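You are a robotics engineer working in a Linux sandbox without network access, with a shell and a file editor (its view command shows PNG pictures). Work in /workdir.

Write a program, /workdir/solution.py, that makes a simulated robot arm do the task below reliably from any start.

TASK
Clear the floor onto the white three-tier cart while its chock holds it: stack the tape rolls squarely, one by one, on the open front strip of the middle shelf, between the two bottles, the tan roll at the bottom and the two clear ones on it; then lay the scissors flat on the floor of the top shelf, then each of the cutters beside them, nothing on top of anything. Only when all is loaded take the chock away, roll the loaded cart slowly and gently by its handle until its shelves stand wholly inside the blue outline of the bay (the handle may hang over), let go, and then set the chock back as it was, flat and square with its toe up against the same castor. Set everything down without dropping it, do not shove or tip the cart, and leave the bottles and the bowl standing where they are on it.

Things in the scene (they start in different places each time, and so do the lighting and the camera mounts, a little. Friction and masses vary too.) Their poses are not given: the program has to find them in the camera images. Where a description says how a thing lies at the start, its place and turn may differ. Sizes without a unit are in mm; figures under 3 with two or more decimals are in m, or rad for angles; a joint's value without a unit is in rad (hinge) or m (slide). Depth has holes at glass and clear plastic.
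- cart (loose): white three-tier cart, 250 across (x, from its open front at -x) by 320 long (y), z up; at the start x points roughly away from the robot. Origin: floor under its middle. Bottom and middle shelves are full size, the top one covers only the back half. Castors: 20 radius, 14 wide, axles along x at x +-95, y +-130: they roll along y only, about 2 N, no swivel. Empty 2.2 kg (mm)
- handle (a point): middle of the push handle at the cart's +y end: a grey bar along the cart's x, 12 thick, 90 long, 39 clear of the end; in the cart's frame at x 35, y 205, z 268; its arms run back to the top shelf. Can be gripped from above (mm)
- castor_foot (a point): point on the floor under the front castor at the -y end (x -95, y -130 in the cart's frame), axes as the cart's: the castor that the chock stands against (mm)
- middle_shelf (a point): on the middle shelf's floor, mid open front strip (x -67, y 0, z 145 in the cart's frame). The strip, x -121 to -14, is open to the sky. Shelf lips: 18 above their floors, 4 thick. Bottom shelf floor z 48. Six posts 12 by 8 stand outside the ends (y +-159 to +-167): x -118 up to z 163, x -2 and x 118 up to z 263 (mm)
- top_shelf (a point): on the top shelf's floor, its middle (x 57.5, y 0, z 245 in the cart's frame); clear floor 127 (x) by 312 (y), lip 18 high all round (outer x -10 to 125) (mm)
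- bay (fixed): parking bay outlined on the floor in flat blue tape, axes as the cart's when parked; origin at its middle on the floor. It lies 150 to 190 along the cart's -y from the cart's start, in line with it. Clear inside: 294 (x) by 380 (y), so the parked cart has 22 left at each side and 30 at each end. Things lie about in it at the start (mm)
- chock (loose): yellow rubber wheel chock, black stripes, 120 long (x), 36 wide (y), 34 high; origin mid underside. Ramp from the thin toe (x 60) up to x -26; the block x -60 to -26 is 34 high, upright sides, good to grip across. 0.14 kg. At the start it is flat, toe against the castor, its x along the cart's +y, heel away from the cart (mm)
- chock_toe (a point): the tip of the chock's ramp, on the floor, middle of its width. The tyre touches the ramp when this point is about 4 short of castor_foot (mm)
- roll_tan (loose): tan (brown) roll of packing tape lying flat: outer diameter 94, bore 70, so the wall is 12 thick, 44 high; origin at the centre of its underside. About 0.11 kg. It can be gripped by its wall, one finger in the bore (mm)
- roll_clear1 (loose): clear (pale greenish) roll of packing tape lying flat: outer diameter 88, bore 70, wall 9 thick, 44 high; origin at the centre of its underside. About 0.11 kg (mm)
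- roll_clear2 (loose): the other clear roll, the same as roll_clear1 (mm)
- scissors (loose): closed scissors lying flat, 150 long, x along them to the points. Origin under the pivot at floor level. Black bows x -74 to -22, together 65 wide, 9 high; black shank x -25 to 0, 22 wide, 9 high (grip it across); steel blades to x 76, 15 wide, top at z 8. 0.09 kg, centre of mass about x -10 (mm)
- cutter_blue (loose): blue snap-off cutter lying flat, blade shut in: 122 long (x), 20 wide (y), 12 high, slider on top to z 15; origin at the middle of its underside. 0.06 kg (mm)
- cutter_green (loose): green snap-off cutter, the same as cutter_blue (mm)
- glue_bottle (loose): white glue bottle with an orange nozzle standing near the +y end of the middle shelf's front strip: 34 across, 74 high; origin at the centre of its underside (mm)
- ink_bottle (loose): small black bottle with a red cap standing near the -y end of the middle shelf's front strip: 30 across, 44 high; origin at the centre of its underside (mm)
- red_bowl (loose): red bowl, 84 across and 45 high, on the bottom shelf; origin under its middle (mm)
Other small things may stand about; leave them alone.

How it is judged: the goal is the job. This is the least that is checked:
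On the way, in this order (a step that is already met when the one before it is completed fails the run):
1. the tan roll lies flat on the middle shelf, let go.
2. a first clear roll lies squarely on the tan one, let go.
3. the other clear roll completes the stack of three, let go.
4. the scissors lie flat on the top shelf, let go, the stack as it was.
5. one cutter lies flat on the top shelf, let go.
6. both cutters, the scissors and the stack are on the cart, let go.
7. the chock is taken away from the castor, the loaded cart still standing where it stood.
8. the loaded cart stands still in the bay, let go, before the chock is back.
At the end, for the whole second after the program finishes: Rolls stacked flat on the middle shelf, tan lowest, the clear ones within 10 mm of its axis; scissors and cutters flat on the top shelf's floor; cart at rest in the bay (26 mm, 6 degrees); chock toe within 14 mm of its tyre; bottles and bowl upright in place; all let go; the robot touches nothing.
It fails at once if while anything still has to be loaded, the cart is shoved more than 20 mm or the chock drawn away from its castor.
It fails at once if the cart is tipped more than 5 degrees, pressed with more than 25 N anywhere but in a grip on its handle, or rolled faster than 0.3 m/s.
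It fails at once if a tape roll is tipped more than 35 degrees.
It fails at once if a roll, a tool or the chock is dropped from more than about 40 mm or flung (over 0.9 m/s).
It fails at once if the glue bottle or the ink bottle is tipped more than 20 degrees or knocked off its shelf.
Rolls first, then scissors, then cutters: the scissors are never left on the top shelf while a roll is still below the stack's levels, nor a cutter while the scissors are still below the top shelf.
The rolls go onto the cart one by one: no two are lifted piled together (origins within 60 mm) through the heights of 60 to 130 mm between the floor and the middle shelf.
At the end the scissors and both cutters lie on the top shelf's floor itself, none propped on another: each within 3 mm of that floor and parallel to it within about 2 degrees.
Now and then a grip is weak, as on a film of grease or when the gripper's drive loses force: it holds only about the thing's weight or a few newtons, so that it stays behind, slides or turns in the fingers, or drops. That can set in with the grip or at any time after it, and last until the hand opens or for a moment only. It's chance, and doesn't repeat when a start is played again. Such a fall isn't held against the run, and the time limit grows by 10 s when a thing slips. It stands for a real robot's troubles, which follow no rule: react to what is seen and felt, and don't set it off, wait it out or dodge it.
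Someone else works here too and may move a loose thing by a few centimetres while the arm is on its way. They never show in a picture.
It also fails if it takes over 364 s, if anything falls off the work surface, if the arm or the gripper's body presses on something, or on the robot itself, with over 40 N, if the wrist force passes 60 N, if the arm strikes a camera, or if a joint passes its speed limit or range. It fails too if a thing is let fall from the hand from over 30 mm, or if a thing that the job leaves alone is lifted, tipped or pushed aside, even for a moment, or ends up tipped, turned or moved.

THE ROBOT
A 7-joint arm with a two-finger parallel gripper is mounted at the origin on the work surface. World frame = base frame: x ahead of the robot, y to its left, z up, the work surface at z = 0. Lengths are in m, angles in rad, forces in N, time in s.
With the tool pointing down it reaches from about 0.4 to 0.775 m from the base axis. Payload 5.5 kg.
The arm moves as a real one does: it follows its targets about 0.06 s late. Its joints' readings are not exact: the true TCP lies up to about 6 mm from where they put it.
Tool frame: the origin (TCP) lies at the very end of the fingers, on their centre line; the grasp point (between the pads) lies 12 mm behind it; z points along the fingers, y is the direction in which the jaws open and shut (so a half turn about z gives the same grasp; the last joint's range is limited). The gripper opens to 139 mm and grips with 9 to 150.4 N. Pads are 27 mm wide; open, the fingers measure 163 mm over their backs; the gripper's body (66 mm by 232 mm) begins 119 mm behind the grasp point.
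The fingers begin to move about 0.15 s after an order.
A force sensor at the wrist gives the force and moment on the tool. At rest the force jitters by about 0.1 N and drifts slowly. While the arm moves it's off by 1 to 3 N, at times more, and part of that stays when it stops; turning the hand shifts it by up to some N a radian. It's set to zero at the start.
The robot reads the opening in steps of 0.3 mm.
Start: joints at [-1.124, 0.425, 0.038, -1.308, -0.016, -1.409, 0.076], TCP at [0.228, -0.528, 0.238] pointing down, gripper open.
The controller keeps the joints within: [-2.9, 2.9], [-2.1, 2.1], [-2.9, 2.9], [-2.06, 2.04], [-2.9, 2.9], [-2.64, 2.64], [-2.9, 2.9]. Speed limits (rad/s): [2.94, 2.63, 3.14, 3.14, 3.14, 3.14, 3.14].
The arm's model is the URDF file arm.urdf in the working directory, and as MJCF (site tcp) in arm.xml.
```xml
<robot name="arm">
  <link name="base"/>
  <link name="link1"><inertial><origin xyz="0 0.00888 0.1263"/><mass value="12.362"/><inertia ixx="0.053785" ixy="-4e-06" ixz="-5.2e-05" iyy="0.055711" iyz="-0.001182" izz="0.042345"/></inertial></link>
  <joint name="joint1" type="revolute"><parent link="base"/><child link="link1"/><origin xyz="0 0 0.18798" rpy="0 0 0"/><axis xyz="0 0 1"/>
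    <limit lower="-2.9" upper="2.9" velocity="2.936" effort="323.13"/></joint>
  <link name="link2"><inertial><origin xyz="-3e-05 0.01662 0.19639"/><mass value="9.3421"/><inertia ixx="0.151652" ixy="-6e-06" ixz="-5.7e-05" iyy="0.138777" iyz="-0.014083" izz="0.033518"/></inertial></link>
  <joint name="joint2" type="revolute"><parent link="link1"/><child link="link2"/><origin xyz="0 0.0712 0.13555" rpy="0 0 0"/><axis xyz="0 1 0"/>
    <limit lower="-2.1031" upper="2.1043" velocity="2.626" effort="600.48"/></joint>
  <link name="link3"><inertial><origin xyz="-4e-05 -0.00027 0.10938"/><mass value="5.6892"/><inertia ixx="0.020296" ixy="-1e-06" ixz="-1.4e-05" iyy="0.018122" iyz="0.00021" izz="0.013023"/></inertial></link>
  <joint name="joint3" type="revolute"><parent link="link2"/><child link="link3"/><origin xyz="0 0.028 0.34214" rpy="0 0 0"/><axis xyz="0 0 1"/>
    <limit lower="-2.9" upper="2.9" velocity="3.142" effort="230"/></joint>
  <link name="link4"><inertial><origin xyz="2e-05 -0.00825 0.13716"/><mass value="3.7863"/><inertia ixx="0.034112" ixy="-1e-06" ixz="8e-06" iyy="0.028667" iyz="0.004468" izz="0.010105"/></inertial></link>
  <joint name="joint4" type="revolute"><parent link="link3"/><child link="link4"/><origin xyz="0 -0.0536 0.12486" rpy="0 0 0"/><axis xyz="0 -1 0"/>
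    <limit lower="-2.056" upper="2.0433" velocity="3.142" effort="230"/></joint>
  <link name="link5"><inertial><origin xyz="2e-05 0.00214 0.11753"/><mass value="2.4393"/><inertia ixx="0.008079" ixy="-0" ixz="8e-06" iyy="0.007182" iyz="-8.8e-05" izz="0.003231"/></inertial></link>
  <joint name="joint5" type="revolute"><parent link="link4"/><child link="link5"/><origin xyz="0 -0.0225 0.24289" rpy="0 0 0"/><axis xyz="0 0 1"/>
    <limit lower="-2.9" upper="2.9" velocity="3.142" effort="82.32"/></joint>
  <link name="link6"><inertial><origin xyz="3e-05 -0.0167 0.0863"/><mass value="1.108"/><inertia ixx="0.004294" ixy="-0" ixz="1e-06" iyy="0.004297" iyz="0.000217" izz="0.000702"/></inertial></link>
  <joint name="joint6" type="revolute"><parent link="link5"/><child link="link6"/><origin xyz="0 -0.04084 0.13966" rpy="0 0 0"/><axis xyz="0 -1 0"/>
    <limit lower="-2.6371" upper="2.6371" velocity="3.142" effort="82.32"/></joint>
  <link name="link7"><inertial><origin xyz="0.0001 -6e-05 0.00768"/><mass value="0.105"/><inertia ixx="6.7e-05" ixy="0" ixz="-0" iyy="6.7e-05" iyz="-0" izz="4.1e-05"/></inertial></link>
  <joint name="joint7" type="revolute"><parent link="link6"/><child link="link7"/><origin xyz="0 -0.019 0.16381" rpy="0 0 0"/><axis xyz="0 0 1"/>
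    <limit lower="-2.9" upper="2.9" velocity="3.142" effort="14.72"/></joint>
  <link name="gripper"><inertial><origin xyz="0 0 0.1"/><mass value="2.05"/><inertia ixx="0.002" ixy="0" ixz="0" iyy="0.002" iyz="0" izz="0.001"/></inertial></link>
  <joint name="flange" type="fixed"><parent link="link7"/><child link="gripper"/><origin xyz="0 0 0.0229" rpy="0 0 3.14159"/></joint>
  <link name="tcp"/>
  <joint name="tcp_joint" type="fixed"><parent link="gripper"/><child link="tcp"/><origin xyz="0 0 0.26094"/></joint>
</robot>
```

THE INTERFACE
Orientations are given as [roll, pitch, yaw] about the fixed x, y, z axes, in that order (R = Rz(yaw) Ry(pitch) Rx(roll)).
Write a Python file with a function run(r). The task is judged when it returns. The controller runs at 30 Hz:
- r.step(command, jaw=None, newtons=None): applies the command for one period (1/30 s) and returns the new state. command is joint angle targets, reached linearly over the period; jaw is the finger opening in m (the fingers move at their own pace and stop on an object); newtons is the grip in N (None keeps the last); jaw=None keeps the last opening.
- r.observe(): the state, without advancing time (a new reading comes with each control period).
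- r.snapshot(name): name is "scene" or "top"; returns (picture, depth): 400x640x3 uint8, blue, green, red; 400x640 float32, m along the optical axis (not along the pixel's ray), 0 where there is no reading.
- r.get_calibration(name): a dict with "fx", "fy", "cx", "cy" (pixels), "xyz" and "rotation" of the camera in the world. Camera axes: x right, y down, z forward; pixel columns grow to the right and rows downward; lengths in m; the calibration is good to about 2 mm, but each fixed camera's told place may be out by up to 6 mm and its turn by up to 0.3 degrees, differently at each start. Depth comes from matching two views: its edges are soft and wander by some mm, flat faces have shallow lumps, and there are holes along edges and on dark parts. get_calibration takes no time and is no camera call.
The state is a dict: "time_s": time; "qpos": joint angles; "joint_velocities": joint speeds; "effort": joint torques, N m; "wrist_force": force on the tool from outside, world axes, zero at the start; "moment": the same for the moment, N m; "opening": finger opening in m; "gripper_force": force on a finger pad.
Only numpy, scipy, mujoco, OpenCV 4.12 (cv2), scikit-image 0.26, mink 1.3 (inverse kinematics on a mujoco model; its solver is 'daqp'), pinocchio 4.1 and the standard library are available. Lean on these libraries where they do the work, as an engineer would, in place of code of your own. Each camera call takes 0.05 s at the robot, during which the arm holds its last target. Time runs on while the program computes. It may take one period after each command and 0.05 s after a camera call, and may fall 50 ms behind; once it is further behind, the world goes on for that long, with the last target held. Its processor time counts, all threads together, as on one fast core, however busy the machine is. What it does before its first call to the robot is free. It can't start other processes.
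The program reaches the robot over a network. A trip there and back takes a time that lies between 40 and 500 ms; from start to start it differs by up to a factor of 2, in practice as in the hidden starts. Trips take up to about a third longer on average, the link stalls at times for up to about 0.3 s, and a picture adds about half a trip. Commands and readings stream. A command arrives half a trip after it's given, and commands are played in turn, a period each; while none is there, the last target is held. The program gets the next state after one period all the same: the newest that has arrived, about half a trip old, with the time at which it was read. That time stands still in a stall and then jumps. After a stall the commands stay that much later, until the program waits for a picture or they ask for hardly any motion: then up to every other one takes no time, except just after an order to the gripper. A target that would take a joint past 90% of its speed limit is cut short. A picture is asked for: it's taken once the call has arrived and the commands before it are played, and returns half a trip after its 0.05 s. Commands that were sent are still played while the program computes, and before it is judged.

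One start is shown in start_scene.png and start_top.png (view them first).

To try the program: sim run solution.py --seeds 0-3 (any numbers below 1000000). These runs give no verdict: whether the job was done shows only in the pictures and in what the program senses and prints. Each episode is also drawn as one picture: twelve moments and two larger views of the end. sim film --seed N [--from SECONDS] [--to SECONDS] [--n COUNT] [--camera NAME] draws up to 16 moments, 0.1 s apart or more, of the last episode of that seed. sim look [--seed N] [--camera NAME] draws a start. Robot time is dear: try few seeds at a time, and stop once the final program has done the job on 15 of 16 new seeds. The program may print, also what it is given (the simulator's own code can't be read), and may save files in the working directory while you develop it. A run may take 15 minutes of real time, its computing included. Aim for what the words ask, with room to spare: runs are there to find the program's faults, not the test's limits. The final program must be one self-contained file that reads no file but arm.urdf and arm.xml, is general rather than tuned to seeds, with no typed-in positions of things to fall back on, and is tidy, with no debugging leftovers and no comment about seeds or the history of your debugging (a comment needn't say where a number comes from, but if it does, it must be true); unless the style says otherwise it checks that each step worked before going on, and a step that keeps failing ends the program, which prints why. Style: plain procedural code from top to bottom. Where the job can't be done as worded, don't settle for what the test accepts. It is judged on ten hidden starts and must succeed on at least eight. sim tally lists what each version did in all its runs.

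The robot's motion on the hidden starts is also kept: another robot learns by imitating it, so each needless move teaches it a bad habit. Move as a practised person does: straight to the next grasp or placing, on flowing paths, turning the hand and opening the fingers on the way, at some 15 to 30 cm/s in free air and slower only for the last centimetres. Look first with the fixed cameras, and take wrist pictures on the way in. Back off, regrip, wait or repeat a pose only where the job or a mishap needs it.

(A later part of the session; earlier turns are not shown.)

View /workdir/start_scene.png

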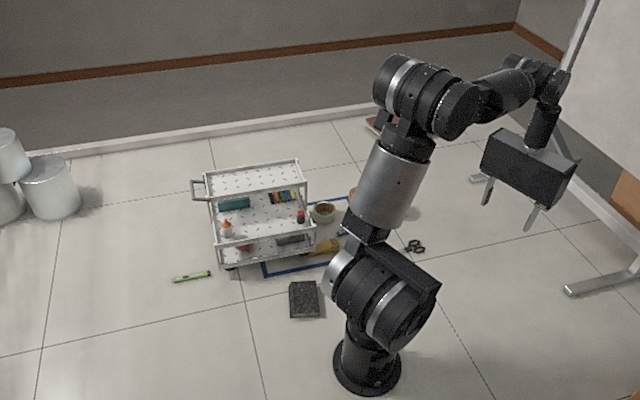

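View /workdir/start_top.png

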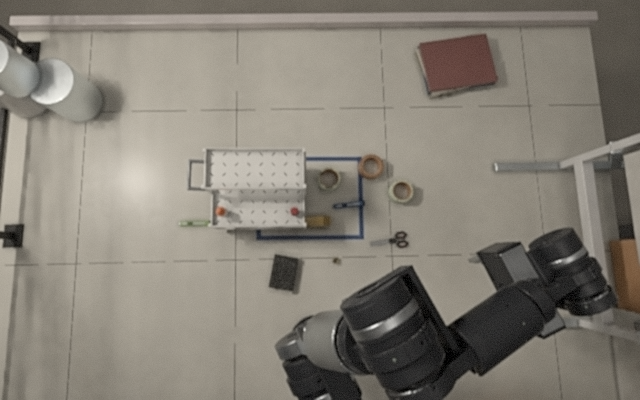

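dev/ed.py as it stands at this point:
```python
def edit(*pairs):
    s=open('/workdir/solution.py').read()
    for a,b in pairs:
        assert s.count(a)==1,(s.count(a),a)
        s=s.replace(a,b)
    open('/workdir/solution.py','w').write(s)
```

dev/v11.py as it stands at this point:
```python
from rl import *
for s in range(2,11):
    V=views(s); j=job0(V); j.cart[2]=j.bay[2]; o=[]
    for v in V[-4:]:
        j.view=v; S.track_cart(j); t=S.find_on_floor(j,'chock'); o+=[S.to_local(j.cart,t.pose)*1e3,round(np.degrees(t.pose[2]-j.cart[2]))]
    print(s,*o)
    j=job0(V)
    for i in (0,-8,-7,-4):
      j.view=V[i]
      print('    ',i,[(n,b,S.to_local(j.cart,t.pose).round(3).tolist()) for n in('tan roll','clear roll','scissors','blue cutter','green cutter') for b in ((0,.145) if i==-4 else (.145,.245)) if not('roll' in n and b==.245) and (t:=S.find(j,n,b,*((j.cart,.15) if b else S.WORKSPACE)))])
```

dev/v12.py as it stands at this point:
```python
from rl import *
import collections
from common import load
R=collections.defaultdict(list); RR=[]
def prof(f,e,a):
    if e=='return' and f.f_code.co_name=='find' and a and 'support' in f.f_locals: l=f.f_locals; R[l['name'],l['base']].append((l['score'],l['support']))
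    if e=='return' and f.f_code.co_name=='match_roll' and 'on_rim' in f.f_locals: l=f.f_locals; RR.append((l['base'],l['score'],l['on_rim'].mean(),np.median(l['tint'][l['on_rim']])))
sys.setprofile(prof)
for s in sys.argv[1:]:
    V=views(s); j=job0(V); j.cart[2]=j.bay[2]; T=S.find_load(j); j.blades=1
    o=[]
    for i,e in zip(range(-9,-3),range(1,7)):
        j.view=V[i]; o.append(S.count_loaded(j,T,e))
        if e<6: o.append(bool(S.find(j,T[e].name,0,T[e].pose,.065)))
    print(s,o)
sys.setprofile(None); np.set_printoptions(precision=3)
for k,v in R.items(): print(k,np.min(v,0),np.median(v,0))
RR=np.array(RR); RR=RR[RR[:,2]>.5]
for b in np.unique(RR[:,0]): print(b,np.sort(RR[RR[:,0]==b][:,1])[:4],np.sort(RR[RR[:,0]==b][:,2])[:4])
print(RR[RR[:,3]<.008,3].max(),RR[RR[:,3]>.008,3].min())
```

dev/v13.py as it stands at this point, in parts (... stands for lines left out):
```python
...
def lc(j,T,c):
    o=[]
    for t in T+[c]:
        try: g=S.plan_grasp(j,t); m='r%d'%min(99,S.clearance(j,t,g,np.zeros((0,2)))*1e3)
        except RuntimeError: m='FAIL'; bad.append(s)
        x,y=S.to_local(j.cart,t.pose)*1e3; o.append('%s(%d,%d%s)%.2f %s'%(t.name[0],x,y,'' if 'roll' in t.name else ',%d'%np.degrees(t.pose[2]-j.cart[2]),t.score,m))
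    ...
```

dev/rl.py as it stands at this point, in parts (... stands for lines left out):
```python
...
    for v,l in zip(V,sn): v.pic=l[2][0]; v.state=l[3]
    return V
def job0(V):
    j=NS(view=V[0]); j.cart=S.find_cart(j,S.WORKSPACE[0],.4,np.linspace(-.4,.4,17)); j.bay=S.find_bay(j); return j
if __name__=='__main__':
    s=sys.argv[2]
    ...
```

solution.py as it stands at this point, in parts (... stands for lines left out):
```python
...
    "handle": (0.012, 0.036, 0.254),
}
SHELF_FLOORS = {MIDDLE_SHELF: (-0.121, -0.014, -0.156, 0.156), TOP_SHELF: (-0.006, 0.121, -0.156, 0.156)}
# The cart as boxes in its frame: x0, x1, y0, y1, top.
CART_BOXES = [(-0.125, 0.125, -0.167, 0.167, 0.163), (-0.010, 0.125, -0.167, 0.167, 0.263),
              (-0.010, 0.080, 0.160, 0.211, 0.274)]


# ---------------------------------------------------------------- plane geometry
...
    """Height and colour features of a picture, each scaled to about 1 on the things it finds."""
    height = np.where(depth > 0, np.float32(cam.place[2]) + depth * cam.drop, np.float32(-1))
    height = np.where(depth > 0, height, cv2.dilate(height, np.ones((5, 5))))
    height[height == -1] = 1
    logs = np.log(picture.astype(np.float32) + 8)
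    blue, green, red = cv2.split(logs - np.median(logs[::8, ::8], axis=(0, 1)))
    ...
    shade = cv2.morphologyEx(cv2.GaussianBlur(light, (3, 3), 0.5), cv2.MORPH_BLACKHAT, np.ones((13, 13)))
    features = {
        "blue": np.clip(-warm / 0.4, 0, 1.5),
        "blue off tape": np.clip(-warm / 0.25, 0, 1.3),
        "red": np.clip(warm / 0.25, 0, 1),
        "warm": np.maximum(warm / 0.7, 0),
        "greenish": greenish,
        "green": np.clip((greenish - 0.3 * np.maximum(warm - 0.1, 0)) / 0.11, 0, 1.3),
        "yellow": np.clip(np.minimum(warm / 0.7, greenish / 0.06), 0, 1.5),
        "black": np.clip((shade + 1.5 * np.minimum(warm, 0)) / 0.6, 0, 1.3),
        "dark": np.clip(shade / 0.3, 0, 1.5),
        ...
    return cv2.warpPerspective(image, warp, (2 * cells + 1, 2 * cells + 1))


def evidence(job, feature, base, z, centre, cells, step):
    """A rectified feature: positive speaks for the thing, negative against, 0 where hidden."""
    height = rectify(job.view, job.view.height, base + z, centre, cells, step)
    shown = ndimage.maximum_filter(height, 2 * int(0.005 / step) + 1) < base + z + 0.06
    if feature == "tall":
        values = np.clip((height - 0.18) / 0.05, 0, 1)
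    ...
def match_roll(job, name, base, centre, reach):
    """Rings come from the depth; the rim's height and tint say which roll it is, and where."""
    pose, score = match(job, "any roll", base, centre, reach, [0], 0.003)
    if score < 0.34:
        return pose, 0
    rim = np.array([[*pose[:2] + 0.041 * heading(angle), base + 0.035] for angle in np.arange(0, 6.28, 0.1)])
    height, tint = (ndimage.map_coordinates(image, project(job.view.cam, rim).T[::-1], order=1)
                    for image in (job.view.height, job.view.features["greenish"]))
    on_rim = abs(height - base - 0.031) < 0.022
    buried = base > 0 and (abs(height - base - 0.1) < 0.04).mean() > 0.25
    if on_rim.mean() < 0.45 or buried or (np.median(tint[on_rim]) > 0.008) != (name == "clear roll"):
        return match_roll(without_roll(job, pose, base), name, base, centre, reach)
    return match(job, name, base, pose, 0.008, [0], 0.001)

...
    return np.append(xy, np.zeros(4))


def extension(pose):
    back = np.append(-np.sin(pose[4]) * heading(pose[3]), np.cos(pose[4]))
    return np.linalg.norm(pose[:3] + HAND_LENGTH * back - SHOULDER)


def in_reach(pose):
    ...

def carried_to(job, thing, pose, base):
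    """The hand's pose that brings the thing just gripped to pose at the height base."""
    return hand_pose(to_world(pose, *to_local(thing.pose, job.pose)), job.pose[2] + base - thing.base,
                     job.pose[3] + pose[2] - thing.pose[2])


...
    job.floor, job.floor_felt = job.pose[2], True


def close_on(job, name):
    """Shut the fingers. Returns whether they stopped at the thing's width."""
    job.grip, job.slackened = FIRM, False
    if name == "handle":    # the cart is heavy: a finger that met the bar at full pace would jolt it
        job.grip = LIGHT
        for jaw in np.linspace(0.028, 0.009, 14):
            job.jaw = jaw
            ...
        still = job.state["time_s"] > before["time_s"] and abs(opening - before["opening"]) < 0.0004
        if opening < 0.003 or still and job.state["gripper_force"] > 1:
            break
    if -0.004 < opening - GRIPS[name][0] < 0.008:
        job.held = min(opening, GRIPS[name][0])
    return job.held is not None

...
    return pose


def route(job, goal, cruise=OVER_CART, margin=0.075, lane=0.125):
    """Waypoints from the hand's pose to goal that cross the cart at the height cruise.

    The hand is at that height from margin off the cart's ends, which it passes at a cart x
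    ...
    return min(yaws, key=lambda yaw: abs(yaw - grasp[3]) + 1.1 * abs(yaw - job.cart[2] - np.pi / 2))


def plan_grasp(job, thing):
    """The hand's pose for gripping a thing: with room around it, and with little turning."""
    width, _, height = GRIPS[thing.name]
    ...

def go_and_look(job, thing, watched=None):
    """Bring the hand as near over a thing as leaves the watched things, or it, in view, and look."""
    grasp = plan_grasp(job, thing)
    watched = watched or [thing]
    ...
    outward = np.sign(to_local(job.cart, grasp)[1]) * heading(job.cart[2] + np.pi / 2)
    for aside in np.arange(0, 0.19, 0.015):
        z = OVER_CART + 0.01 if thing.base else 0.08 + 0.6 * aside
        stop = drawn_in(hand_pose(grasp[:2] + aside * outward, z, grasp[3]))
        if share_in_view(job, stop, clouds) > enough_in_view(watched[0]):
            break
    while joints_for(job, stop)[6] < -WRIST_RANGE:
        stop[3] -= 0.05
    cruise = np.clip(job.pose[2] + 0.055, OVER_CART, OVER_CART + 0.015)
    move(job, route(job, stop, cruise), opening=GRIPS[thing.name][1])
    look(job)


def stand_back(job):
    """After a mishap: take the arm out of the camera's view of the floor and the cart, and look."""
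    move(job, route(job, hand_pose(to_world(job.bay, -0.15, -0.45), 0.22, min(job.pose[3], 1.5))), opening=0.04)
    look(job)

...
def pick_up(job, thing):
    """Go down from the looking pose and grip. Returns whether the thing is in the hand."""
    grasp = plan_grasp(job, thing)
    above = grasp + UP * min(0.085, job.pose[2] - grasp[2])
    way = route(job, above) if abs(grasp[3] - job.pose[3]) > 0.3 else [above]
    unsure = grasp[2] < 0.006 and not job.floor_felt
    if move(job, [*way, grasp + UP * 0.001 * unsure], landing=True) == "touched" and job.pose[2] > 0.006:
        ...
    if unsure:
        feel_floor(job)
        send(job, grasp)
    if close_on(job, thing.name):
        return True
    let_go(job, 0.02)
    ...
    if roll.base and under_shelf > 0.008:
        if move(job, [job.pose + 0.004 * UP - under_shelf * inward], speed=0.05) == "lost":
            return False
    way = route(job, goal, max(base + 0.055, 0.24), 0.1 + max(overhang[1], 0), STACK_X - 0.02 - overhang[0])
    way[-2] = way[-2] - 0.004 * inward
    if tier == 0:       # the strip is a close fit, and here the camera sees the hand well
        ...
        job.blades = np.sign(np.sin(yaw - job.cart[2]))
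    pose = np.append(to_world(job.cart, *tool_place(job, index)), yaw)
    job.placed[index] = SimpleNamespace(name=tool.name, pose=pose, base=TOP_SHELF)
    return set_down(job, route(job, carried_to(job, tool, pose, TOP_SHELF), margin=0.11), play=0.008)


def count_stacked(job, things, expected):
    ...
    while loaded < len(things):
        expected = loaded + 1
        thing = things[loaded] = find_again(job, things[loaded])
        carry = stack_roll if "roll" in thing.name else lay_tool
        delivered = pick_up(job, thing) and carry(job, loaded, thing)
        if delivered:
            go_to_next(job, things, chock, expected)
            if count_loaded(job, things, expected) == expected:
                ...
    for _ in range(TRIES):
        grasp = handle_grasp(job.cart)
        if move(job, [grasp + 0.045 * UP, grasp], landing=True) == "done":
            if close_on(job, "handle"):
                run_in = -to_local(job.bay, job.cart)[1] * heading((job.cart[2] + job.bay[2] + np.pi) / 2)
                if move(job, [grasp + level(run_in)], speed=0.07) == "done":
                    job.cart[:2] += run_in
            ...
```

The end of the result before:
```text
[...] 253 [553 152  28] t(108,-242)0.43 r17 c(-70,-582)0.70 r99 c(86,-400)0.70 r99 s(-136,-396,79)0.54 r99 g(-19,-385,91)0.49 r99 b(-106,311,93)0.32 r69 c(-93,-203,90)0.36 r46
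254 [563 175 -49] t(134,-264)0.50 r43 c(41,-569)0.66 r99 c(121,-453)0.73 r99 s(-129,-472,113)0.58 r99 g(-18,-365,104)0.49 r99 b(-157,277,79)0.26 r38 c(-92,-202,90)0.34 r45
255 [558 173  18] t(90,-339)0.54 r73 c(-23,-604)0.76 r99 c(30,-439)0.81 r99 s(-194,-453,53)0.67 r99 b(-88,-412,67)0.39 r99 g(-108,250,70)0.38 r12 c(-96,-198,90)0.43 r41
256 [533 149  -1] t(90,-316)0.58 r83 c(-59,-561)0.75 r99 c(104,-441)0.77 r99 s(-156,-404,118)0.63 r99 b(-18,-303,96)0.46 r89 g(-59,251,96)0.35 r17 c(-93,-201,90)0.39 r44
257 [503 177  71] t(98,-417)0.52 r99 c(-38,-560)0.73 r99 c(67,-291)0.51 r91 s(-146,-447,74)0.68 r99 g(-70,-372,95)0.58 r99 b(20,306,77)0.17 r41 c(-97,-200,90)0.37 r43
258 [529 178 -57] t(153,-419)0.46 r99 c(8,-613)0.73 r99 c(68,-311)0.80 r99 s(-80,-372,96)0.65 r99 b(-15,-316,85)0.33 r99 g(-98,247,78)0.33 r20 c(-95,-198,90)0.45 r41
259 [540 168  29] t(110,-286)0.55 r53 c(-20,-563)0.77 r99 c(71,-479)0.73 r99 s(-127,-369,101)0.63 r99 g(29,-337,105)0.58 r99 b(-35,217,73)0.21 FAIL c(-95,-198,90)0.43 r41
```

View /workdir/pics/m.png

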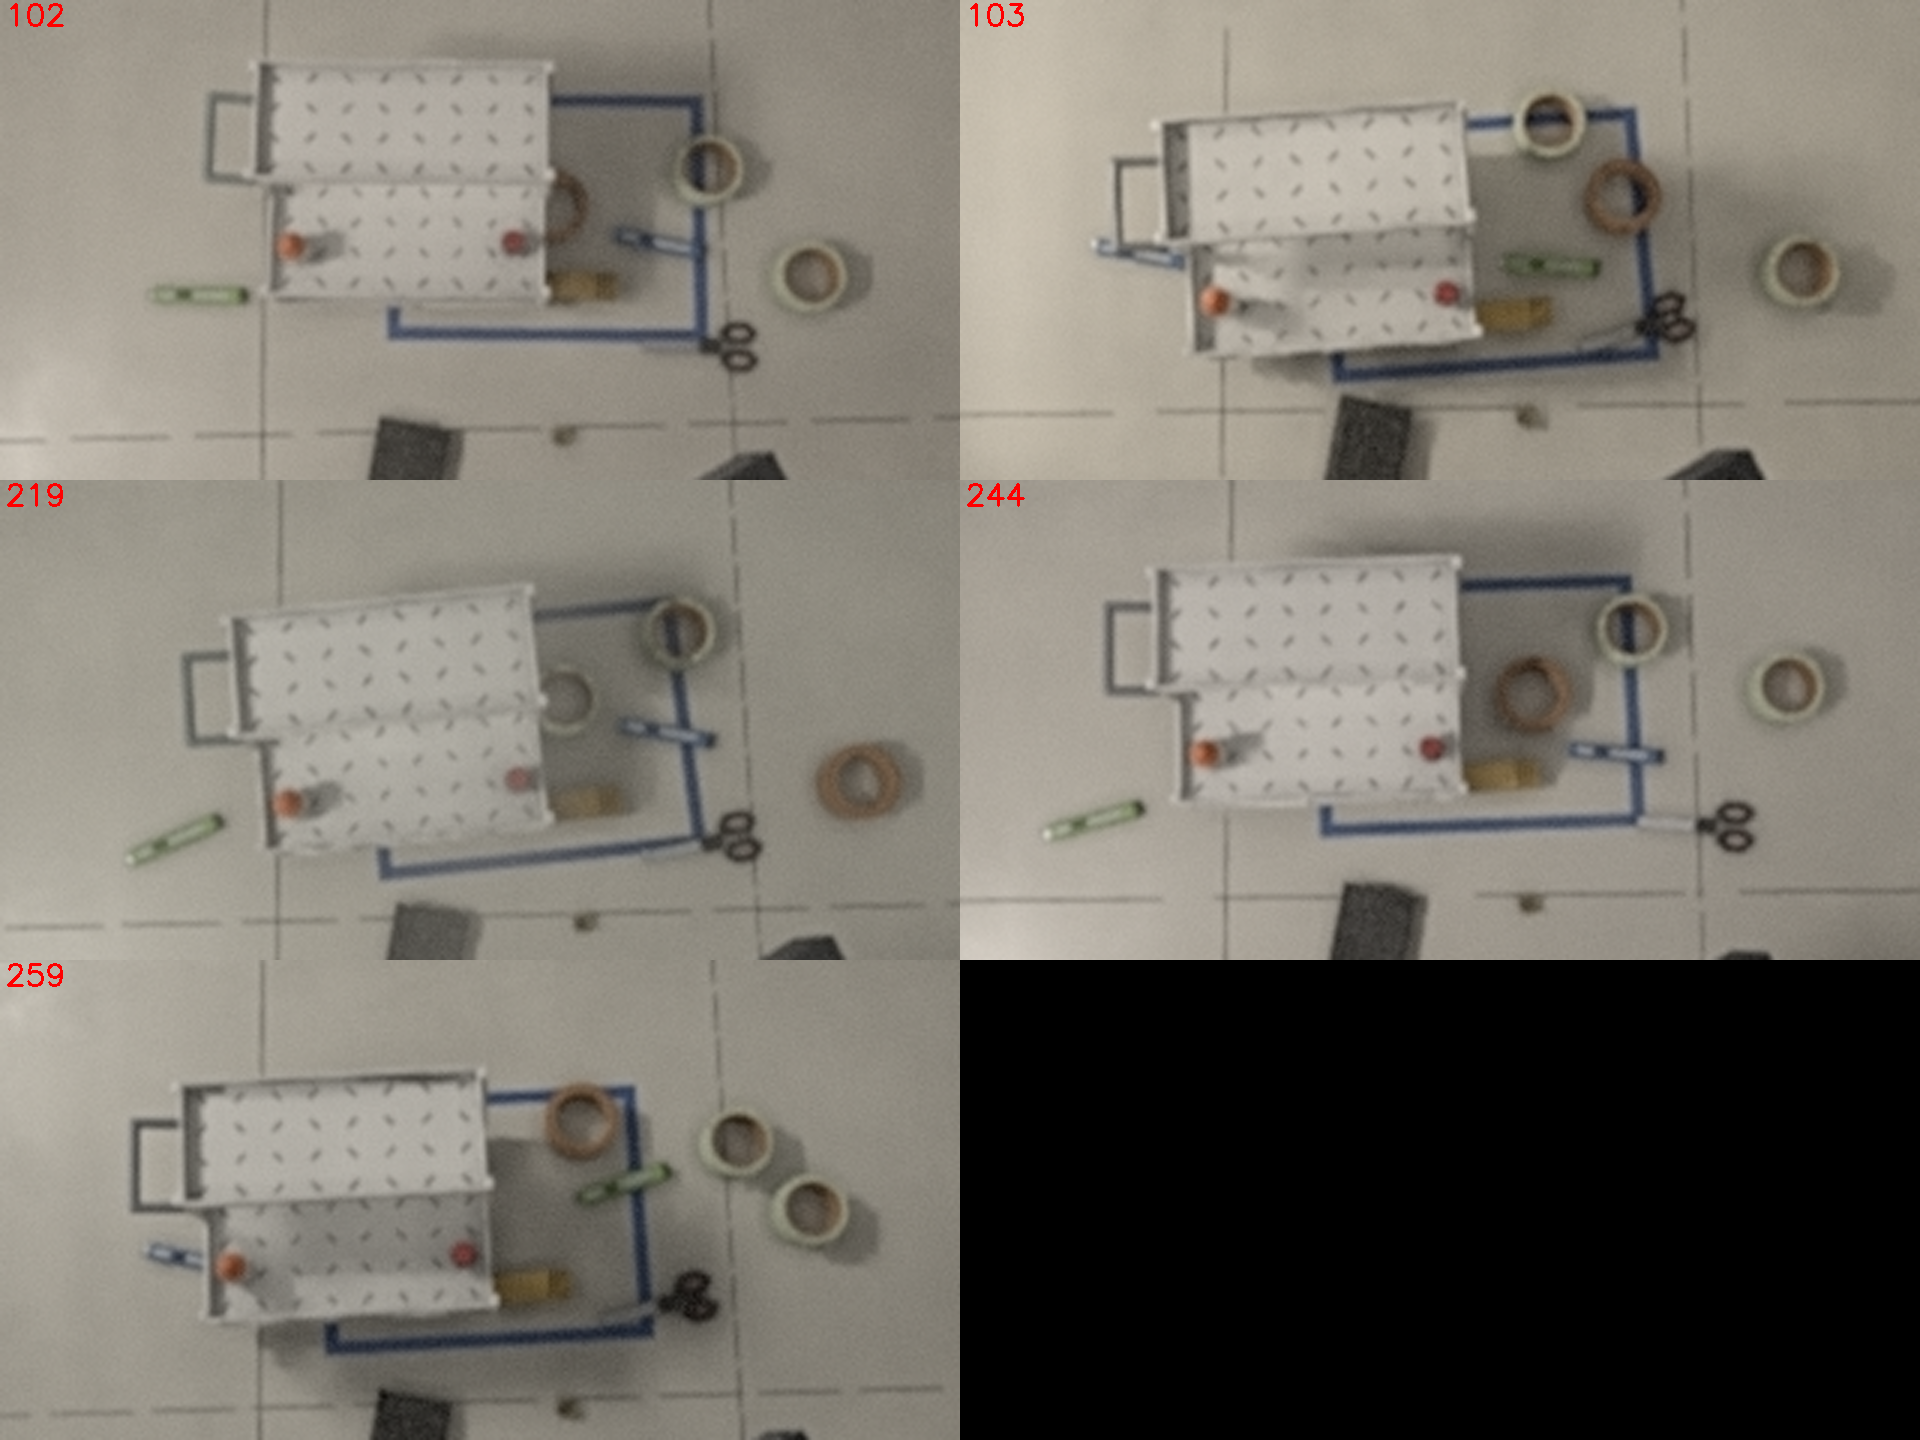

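```bash
cd /workdir/dev; cp ../solution.py sol_v1.py; cat >> ed.py <<'E'
import re
def func(name,new):
    s=open('/workdir/solution.py').read()
    m=re.search(r'(?ms)^def %s\(.*?(?=\n\n\n|\Z)'%name,s); open('/workdir/solution.py','w').write(s[:m.start()]+new.strip('\n')+s[m.end():])
E
python - <<'E'
from ed import *
edit(('''# The cart as boxes in its frame: x0, x1, y0, y1, top.
CART_BOXES = [(-0.125, 0.125, -0.167, 0.167, 0.163), (-0.010, 0.125, -0.167, 0.167, 0.263),
              (-0.010, 0.080, 0.160, 0.211, 0.274)]
''','''# The cart in its frame as boxes (x, y and z spans): lower shelves, top shelf, handle bar and arms.
CART_BOXES = np.array([[(-0.125, 0.125), (-0.165, 0.165), (0.044, 0.163)],
                       [(-0.010, 0.125), (-0.167, 0.167), (0.044, 0.263)],
                       [(-0.010, 0.080), (0.199, 0.211), (0.258, 0.274)],
                       [(-0.010, 0.002), (0.160, 0.211), (0.252, 0.274)],
                       [(0.068, 0.080), (0.160, 0.211), (0.252, 0.274)]])
'''),
("np.maximum(warm / 0.7, 0)","np.maximum(warm / 0.5, 0)"),("np.minimum(warm / 0.7, greenish / 0.06)","np.minimum(warm / 0.45, greenish / 0.04)"),("-warm / 0.25, 0, 1.3","-warm / 0.22, 0, 1.3"),
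('''def evidence(job''','''def floor_heights(job):
    """The height image with the cart's outline, which depth smears, redrawn from its known shape."""
    cart = np.zeros(job.view.height.shape, np.uint8)
    for spans in CART_BOXES:
        corners = np.array([[*to_world(job.cart, x, y), z] for x, y, z in product(*spans)])
        cv2.fillConvexPoly(cart, cv2.convexHull(np.int32(project(job.view.cam, corners).round())), 1)
    height = job.view.height.copy()
    smear = (height > 0.055) & ((height < 0.3) | (height == NO_DEPTH))
    height[smear & (cv2.dilate(cart, np.ones((13, 13))) > 0)] = 0.015
    height[cart > 0] = MIDDLE_SHELF
    return height


def evidence(job'''),("height[height == -1] = 1","height[height == -1] = NO_DEPTH"),("TRIES = 4\n","NO_DEPTH = 1.0              # height given to large holes in the depth, so that they count as hidden\nTRIES = 4\n"),
('''    height = rectify(job.view, job.view.height, base + z, centre, cells, step)
    shown = ndimage.maximum_filter(height, 2 * int(0.005 / step)''','''    height = floor_heights(job) if job.bay is not None and base + z < 0.1 else job.view.height
    height = rectify(job.view, height, base + z, centre, cells, step)
    shown = ndimage.maximum_filter(height, 2 * int(0.004 / step)'''),
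("        blades=1) ","        cart=None, bay=None,\n        blades=1) "),
("    if score < 0.34:","    if score < 0.25:"),
('''    buried = base > 0 and (abs(height - base - 0.1) < 0.04).mean() > 0.25
    if on_rim.mean() < 0.45 or buried or (np.median(tint[on_rim]) > 0.008) != (name == "clear roll"):
''','''    if base:
        is_roll = on_rim.mean() > 0.45 and (abs(height - base - 0.1) < 0.04).mean() < 0.25
    else:
        is_roll = on_rim.mean() > max(0.25, 0.7 * (height < 0.06).mean()) and np.hypot(*pose[:2]) < STRETCH
    if not is_roll or (np.median(tint[on_rim]) > 0.008) != (name == "clear roll"):
'''),
('''    return hand_pose(to_world(pose, *to_local(thing.pose, job.pose)), job.pose[2] + base - thing.base,
                     job.pose[3] + pose[2] - thing.pose[2])''','''    return hand_pose(to_world(pose, *to_local(thing.pose, job.pose)), job.pose[2] + base - thing.base,
                     job.pose[3] + pose[2] - thing.pose[2], job.pose[4])'''),
('''def extension(pose):
    back = np.append(-np.sin(pose[4]) * heading(pose[3]), np.cos(pose[4]))
    return np.linalg.norm(pose[:3] + HAND_LENGTH * back - SHOULDER)
''','''def backed_off(pose, distance):
    """The pose, withdrawn along the fingers."""
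    return pose + distance * (level(-np.sin(pose[4]) * heading(pose[3])) + np.cos(pose[4]) * UP)


def extension(pose):
    return np.linalg.norm(backed_off(pose, HAND_LENGTH)[:3] - SHOULDER)
'''),
("def close_on(job, name):","def close_on(job, width, gently=False):"),("stopped at the thing's width","stopped on something of that width"),
('''    if name == "handle":    # the cart is heavy: a finger that met the bar at full pace would jolt it
''','''    if gently:
'''),('''opening - GRIPS[name][0] < 0.008:
        job.held = min(opening, GRIPS[name][0])''','''opening - width < 0.008:
        job.held = min(opening, width)'''),
('''            if close_on(job, "handle"):
''','''            if close_on(job, GRIPS["handle"][0], gently=True):      # a quick finger would jolt the cart
'''),
("def route(job, goal, cruise=OVER_CART, margin=0.075, lane=0.125):","def route(job, start, goal, cruise=OVER_CART, margin=0.075, lane=0.125):"),
("from the hand's pose to goal","from start to goal"),
("route(job, stop, cruise), opening=GRIPS[thing.name][1])","route(job, job.pose, stop, cruise), opening=grip_for(job, thing)[1])"),
("    move(job, route(job, hand_pose(to_world(job.bay, -0.15, -0.45), 0.22, min(job.pose[3], 1.5))), opening=0.04)","    clear = hand_pose(to_world(job.bay, -0.15, -0.45), 0.22, min(job.pose[3], 1.5))\n    move(job, route(job, job.pose, clear), opening=0.04)"),
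("    way = route(job, goal, max(base + 0.055, 0.24), 0.1 + max(overhang[1], 0), STACK_X - 0.02 - overhang[0])","    way = route(job, job.pose, goal, cruise=max(base + 0.055, 0.24),\n                margin=0.1 + max(overhang[1], 0), lane=STACK_X - 0.02 - overhang[0])"),
('''    return set_down(job, route(job, carried_to(job, tool, pose, TOP_SHELF), margin=0.11), play=0.008)
''','''    start, (x, y) = job.pose, to_local(job.cart, tool.pose)
    if not tool.base and abs(x) < 0.16 and abs(y) < 0.25:       # its end is under the cart, or nearly
        start = start + 0.01 * UP + level((np.sign(y) * 0.25 - y) * heading(job.cart[2] + np.pi / 2))
    margin = 0.11 + abs(to_local(tool.pose, job.pose)[0])
    return set_down(job, [start, *route(job, start, carried_to(job, tool, pose, TOP_SHELF), margin=margin)], play=0.008)


def draw_out(job, roll):
    """Slide the gripped roll out from under the cart's end, and let go to grip it by its wall."""
    pull = (-0.230 - to_local(job.cart, roll.pose)[1]) * heading(job.cart[2] + np.pi / 2)
    job.grip = LIGHT
    hold(job, 0.15)
    if move(job, [job.pose + level(pull)], speed=0.08) == "done":
        roll.pose[:2] += pull
    let_go(job, 0.018)
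'''),
('''        carry = stack_roll if "roll" in thing.name else lay_tool
        delivered = pick_up(job, thing) and carry(job, loaded, thing)
''','''        if tucked(job, thing) and pick_up(job, thing):
            draw_out(job, thing)
            go_and_look(job, thing)
            thing = things[loaded] = find_again(job, thing)
        carry = stack_roll if "roll" in thing.name else lay_tool
        delivered = not tucked(job, thing) and pick_up(job, thing) and carry(job, loaded, thing)
'''),
('''        stop = drawn_in(hand_pose(grasp[:2] + aside * outward, z, grasp[3]))
''','''        stop = drawn_in(hand_pose(backed_off(grasp, z - grasp[2])[:2] + aside * outward, z, *grasp[3:5]))
'''),
('''    above = grasp + UP * min(0.085, job.pose[2] - grasp[2])
    way = route(job, above) if''','''    above = backed_off(grasp, min(0.085, job.pose[2] - grasp[2]))
    width, job.jaw, _ = grip_for(job, thing)
    way = route(job, job.pose, above) if'''),("if close_on(job, thing.name):","if close_on(job, width):"))
s=open('../solution.py').read(); m=re.search(r'(?ms)^def route\(.*?(?=\n\n\n)',s); open('../solution.py','w').write(s[:m.start()]+m[0].replace('job.pose','start')+s[m.end():])
func('clearance','''
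def tucked(job, thing):
    """Whether it is a roll that lies partly under the cart's end, or too close to it to be lifted."""
    x, y = to_local(job.cart, thing.pose)
    return "roll" in thing.name and not thing.base and abs(x) < 0.17 and -0.214 < y < 0


def grip_for(job, thing):
    width, opening, height = GRIPS[thing.name]
    if tucked(job, thing):
        return 2 * (BORE + width), 2 * (BORE + width) + 0.02, height
    return width, opening, height


def clearance(job, thing, grasp, clutter):
    """The least room that the open fingers and the gripper's body have on the way in to a grasp."""
    def prism(half_x, half_y, heights):
        own = np.stack(np.meshgrid((-half_x, half_x), np.linspace(-half_y, half_y, 15), heights), -1)
        turn = Rotation.from_euler("yz", (-grasp[4], grasp[3])).as_matrix()
        return own.reshape(-1, 3) @ turn.T + grasp[:3]
    half_span = grip_for(job, thing)[1] / 2 + 0.012
    tips = prism(0.0135, half_span, [0])
    points = np.vstack([prism(0.0135, half_span, np.arange(0, 0.131, 0.015)),
                        prism(0.033, 0.116, np.arange(0.131, 0.3, 0.015))])
    points[:, :2] = to_local(job.cart, points)
    room = cdist(tips[:, :2], clutter).min(initial=1)
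    for spans in CART_BOXES[CART_BOXES[:, 2, 1] > thing.base + 0.02]:
        room = min(room, np.linalg.norm(points - np.clip(points, *spans.T), axis=1).min())
    if thing.base in SHELF_FLOORS:
        room = min(room, -box(*to_local(job.cart, tips).T, *SHELF_FLOORS[thing.base]).max())
    return room
''')
func('plan_grasp','''
def wall_grasps(job, roll):
    """Grasps on a roll's wall, each with the turning it takes from here to the stack and beyond."""
    width, _, height = GRIPS[roll.name]
    across, options = job.cart[2] + np.pi / 2, []
    for yaw, side in product(across + np.radians(np.arange(-195, 16, 15)), (-1, 1)):
        wall = roll.pose[:2] + side * (BORE + width / 2) * heading(yaw + np.pi / 2)
        grasp = hand_pose(wall, roll.base + height, yaw)
        end = stacking_yaw(job, roll, grasp)
        turning = abs(yaw - job.pose[3]) + 1.05 * abs(end - yaw) + abs(end - across)
        if -2 < end < 2.2:
            options.append((turning + 0.2 * abs(np.sin(yaw - across)), grasp))
    return options


def crosswise_grasps(job, thing):
    """Grasps across a thing, each with a cost for being off its middle or leaning away from the cart."""
    across, z = job.cart[2] + np.pi / 2, thing.base + grip_for(job, thing)[2]
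    pose = thing.pose
    spots = {"scissors": [-0.008], "chock": [-0.043]}.get(thing.name, np.linspace(-0.04, 0.04, 17))
    yaw = across + wrap(pose[2] - across, np.pi)
    if "roll" in thing.name:
        pose, spots = np.append(pose[:2], across), [-0.006]
        yaw = job.pose[3] + wrap(across - job.pose[3], np.pi)
    if joints_for(job, hand_pose(pose, z, yaw))[6] < -WRIST_RANGE:
        yaw -= np.pi
    towards_cart = np.sign(heading(yaw) @ (job.cart - pose)[:2])
    return [(50 * abs(x) + 6 * lean,
             hand_pose(to_world(pose, x, 0), z + 0.0135 * np.sin(lean), yaw, lean * towards_cart))
            for x, lean in product(spots, (0, 0.15, 0.25, 0.35, 0.5))]


def plan_grasp(job, thing):
    """The hand's pose for gripping a thing: the cheapest one, counting want of room as a cost."""
    clutter = clutter_around(job, thing)
    x, y = to_local(thing.pose, clutter).T
    is_roll = "roll" in thing.name
    clutter = clutter[np.hypot(x, y) > 0.062 if is_roll else box(x, y, -0.075, 0.075, -0.032, 0.032) > 0]
    options = wall_grasps(job, thing) if is_roll and not tucked(job, thing) else crosswise_grasps(job, thing)
    best, least = None, np.inf
    for cost, grasp in sorted(options, key=lambda option: option[0]):
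        if cost < least and in_reach(grasp):
            room = clearance(job, thing, grasp, clutter)
            cost += 400 * max(0, 0.016 - room)
            if room > 0.002 and cost < least:
                best, least = grasp, cost
    if best is None:
        raise RuntimeError(f"the hand cannot get at the {thing.name}")
    return best
''')
E
sed -i "s/m='r%d'%min(99,S.clearance(j,t,g,np.zeros((0,2)))\*1e3)/m='r%d'%min(99,S.clearance(j,t,g,np.zeros((0,2)))*1e3)+(' L%.2f'%g[4] if g[4] else '')/" v13.py; python v13.py > o13; grep -E "FAIL|Stopped| L|^(103|219)" o13; python - <<'E'
import re,numpy as np
t=open('o13').read()
for k in 'tcsbg':
    print(k,sorted(float(x) for x in re.findall(r' %s\([^)]*\)([\d.]+)'%k,t))[:6])
c=np.array([list(map(int,x)) for x in re.findall(r'c\((-?\d+),(-?\d+),(\d+)\)',t)]); print(c.min(0),c.max(0),c.mean(0))
E
sed -i 's/j=NS(view=V\[0\])/j=NS(view=V[0],bay=None)/' rl.py; python v11.py | grep -v '\[\]'; python v12.py 2 3 4 5 6 7 8 9 12 13 14; awk 'length>120' ../solution.py
```

```text
102 [594 101 -26] t(5,-177)0.21 r12 L-0.50 c(-84,-503)0.77 r99 c(52,-377)0.73 r99 s(-173,-368,89)0.60 r99 b(-39,-313,76)0.38 r91 g(-110,277,89)0.43 r32 c(-97,-202,90)0.42 r45
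103 [506 153  60] t(41,-359)0.59 r99 c(-68,-569)0.74 r99 c(141,-274)0.72 r74 s(-125,-364,104)0.56 r99 g(-37,-264,83)0.63 r44 b(13,259,73)0.20 r31 L-0.15 c(-95,-197,90)0.60 r40
201 [537 132  15] t(51,-383)0.51 r99 c(-79,-560)0.78 r99 c(41,-250)0.79 r50 s(-134,-397,75)0.67 r99 b(-54,-314,83)0.42 r99 g(-77,252,74)0.42 r18 L-0.15 c(-94,-200,90)0.57 r43
208 [535 145   6] t(129,-247)0.59 r39 c(37,-557)0.75 r99 c(41,-403)0.72 r99 s(-182,-416,72)0.63 r99 b(-23,-274,93)0.51 r68 g(-116,234,67)0.48 r16 L-0.25 c(-90,-198,90)0.61 r41
219 [524 137  81] t(-103,-560)0.45 r99 c(107,-356)0.66 r99 c(36,-202)0.37 r28 L-0.15 s(-159,-357,96)0.57 r99 b(-14,-328,73)0.35 r99 g(-84,296,108)0.40 r72 c(-94,-203,90)0.32 r46
223 [545 182 -29] t(-59,-536)0.48 r99 c(111,-473)0.78 r99 c(42,-256)0.76 r56 s(-164,-438,74)0.67 r99 b(-21,-365,106)0.46 r99 g(-37,255,68)0.31 r16 L-0.15 c(-96,-202,90)0.52 r45
226 [529 215  59] t(82,-426)0.47 r99 c(-22,-597)0.73 r99 c(26,-300)0.64 r99 s(-198,-427,54)0.54 r99 g(-77,-400,73)0.48 r99 b(-21,233,79)0.18 r19 L-0.15 c(-99,-198,90)0.43 r41
231 [540 115 -15] t(6,-534)0.45 r99 c(115,-384)0.70 r99 c(21,-207)0.37 r33 L-0.15 s(-164,-402,107)0.54 r99 g(-35,-340,75)0.53 r99 b(-74,382,94)0.35 r99 c(-94,-203,90)0.49 r46
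232 [544 183 -42] t(68,-494)0.51 r99 c(40,-622)0.69 r99 c(129,-320)0.63 r99 s(-155,-477,80)0.67 r99 b(-17,-305,102)0.58 r81 g(-64,239,87)0.30 r27 L-0.15 c(-94,-199,90)0.50 r42
243 [521 162  65] t(-13,-602)0.41 r99 c(48,-400)0.81 r99 c(127,-236)0.63 r36 s(-111,-368,71)0.62 r99 g(-37,-311,86)0.64 r99 b(-90,271,72)0.43 r31 L-0.15 c(-96,-199,90)0.55 r42
244 [546 169  30] t(8,-256)0.49 r23 c(3,-576)0.78 r99 c(84,-384)0.85 r99 s(-164,-459,86)0.65 r99 b(-68,-358,83)0.42 r99 g(-129,299,103)0.45 r80 c(-92,-201,90)0.52 r64 L0.15
248 [527 196  45] t(31,-370)0.51 r99 c(-78,-618)0.72 r99 c(19,-504)0.77 r99 s(-138,-491,80)0.53 r99 g(-64,-345,100)0.48 r99 b(-23,238,80)0.21 r15 L-0.15 c(-95,-197,90)0.49 r40
252 [585 131  10] t(69,-318)0.53 r85 c(-54,-553)0.54 r99 c(13,-202)0.51 r28 L-0.15 s(-119,-407,97)0.63 r99 b(-30,-340,76)0.45 r99 g(-93,313,94)0.54 r75 c(-96,-199,90)0.62 r42
255 [558 173  18] t(90,-339)0.54 r99 c(-23,-604)0.76 r99 c(30,-439)0.81 r99 s(-194,-453,53)0.67 r99 b(-88,-413,67)0.46 r99 g(-109,248,70)0.44 r25 L-0.25 c(-96,-198,90)0.60 r41
258 [529 178 -57] t(153,-419)0.46 r99 c(8,-613)0.73 r99 c(68,-311)0.80 r99 s(-80,-372,96)0.65 r99 b(-15,-316,85)0.38 r99 g(-98,248,76)0.34 r15 L-0.15 c(-95,-198,90)0.64 r41
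259 [540 168  29] t(110,-286)0.55 r63 c(-20,-563)0.77 r99 c(71,-479)0.73 r99 s(-127,-369,101)0.63 r99 g(29,-337,105)0.58 r99 b(-35,217,73)0.26 r25 L-0.35 c(-95,-198,90)0.60 r41
t [0.21, 0.36, 0.38, 0.38, 0.39, 0.4]
c [0.32, 0.36, 0.37, 0.37, 0.37, 0.38]
s [0.45, 0.45, 0.49, 0.51, 0.51, 0.52]
b [0.18, 0.2, 0.21, 0.22, 0.26, 0.26]
g [0.3, 0.31, 0.33, 0.34, 0.39, 0.4]
[ -99 -205   90] [ -89 -196   90] [ -94.62903226 -200.46774194   90.        ]
2 [ -99.4 -197.9] 90 [ -95.2 -446.1] 93 [ -93.7 -284.7] 93 [ -92.2 -200.4] 90
3 [ -98.8 -196.6] 90 [ -96.4 -458.7] 93 [ -96.  -285.7] 93 [ -92.7 -194.7] 90
4 [ -96.5 -196.2] 90 [ -94.1 -458.7] 92 [ -93.1 -287.2] 92 [ -91.9 -190.9] 90
5 [ -96.3 -198.9] 90 [ -94.2 -458. ] 92 [ -93.  -282.8] 92 [ -93.3 -198.8] 90
6 [-100.6 -197.2] 90 [-100.6 -451.2] 102 [ -99.5 -288.2] 102 [ -92.6 -200.1] 90
7 [ -95.4 -197.9] 90 [ -94. -438.] 92 [ -92.9 -285.8] 92 [ -91.5 -193.7] 90
8 [ -96.2 -198.8] 90 [ -92.2 -459.2] 92 [ -93. -280.] 92 [ -92.1 -195. ] 90
9 [ -95.4 -198.2] 90 [ -94.6 -441.4] 92 [ -96.  -283.2] 92 [ -92.3 -196.3] 90
10 [ -94.5 -467.1] 92 [ -94.1 -281.8] 92 [ -93.1 -211.6] 90 [ -92.  -195.6] 90
     -8 [('scissors', 0.245, [0.049, -0.066]), ('green cutter', 0.245, [0.086, 0.059])]
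     -7 [('scissors', 0.245, [0.05, -0.067]), ('blue cutter', 0.245, [0.033, 0.057]), ('green cutter', 0.245, [0.086, 0.059])]
2 [1, True, 2, True, 3, True, 4, True, 5, True, 6]
3 [1, True, 2, True, 3, True, 4, True, 5, True, 6]
4 [1, True, 2, True, 3, True, 4, True, 5, True, 6]
5 [1, True, 2, True, 3, True, 4, True, 5, True, 6]
6 [1, True, 2, True, 3, True, 4, True, 5, True, 6]
7 [1, True, 2, True, 3, True, 4, True, 5, True, 6]
8 [1, True, 2, True, 3, True, 4, True, 5, True, 6]
9 [1, True, 2, True, 3, True, 4, True, 5, True, 6]
12 [1, True, 2, True, 3, True, 4, True, 5, True, 6]
13 [1, True, 2, True, 3, True, 4, True, 5, True, 6]
14 [1, True, 2, True, 3, True, 4, True, 5, True, 6]
('clear roll', 0) [0.319 0.146] [0.662 0.642]
('blue cutter', 0) [0.241 0.239] [0.419 0.405]
('green cutter', 0) [0.365 0.334] [0.587 0.609]
('tan roll', 0) [0.41  0.538] [0.484 0.609]
('scissors', 0) [0.454 0.494] [0.643 0.735]
('tan roll', 0.145) [0.55  0.449] [0.624 0.551]
('clear roll', 0.189) [0.789 0.704] [0.86 0.83]
('clear roll', 0.23299999999999998) [0.65  0.617] [0.858 0.837]
('scissors', 0.245) [0.546 0.487] [0.699 0.715]
('blue cutter', 0.245) [0.47  0.485] [0.597 0.645]
('green cutter', 0.245) [0.482 0.435] [0.613 0.588]
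0.0 [0.457 0.502 0.503 0.541] [0.603 0.746 0.81  0.825]
0.145 [0.779 0.809 0.831 0.845] [1. 1. 1. 1.]
0.189 [0.546 0.562 0.572 0.572] [0.889 0.921 0.921 0.952]
0.23299999999999998 [0.455 0.472 0.472 0.475] [0.794 0.81  0.825 0.825]
0.0018382645212113857 0.018235744908452034
```

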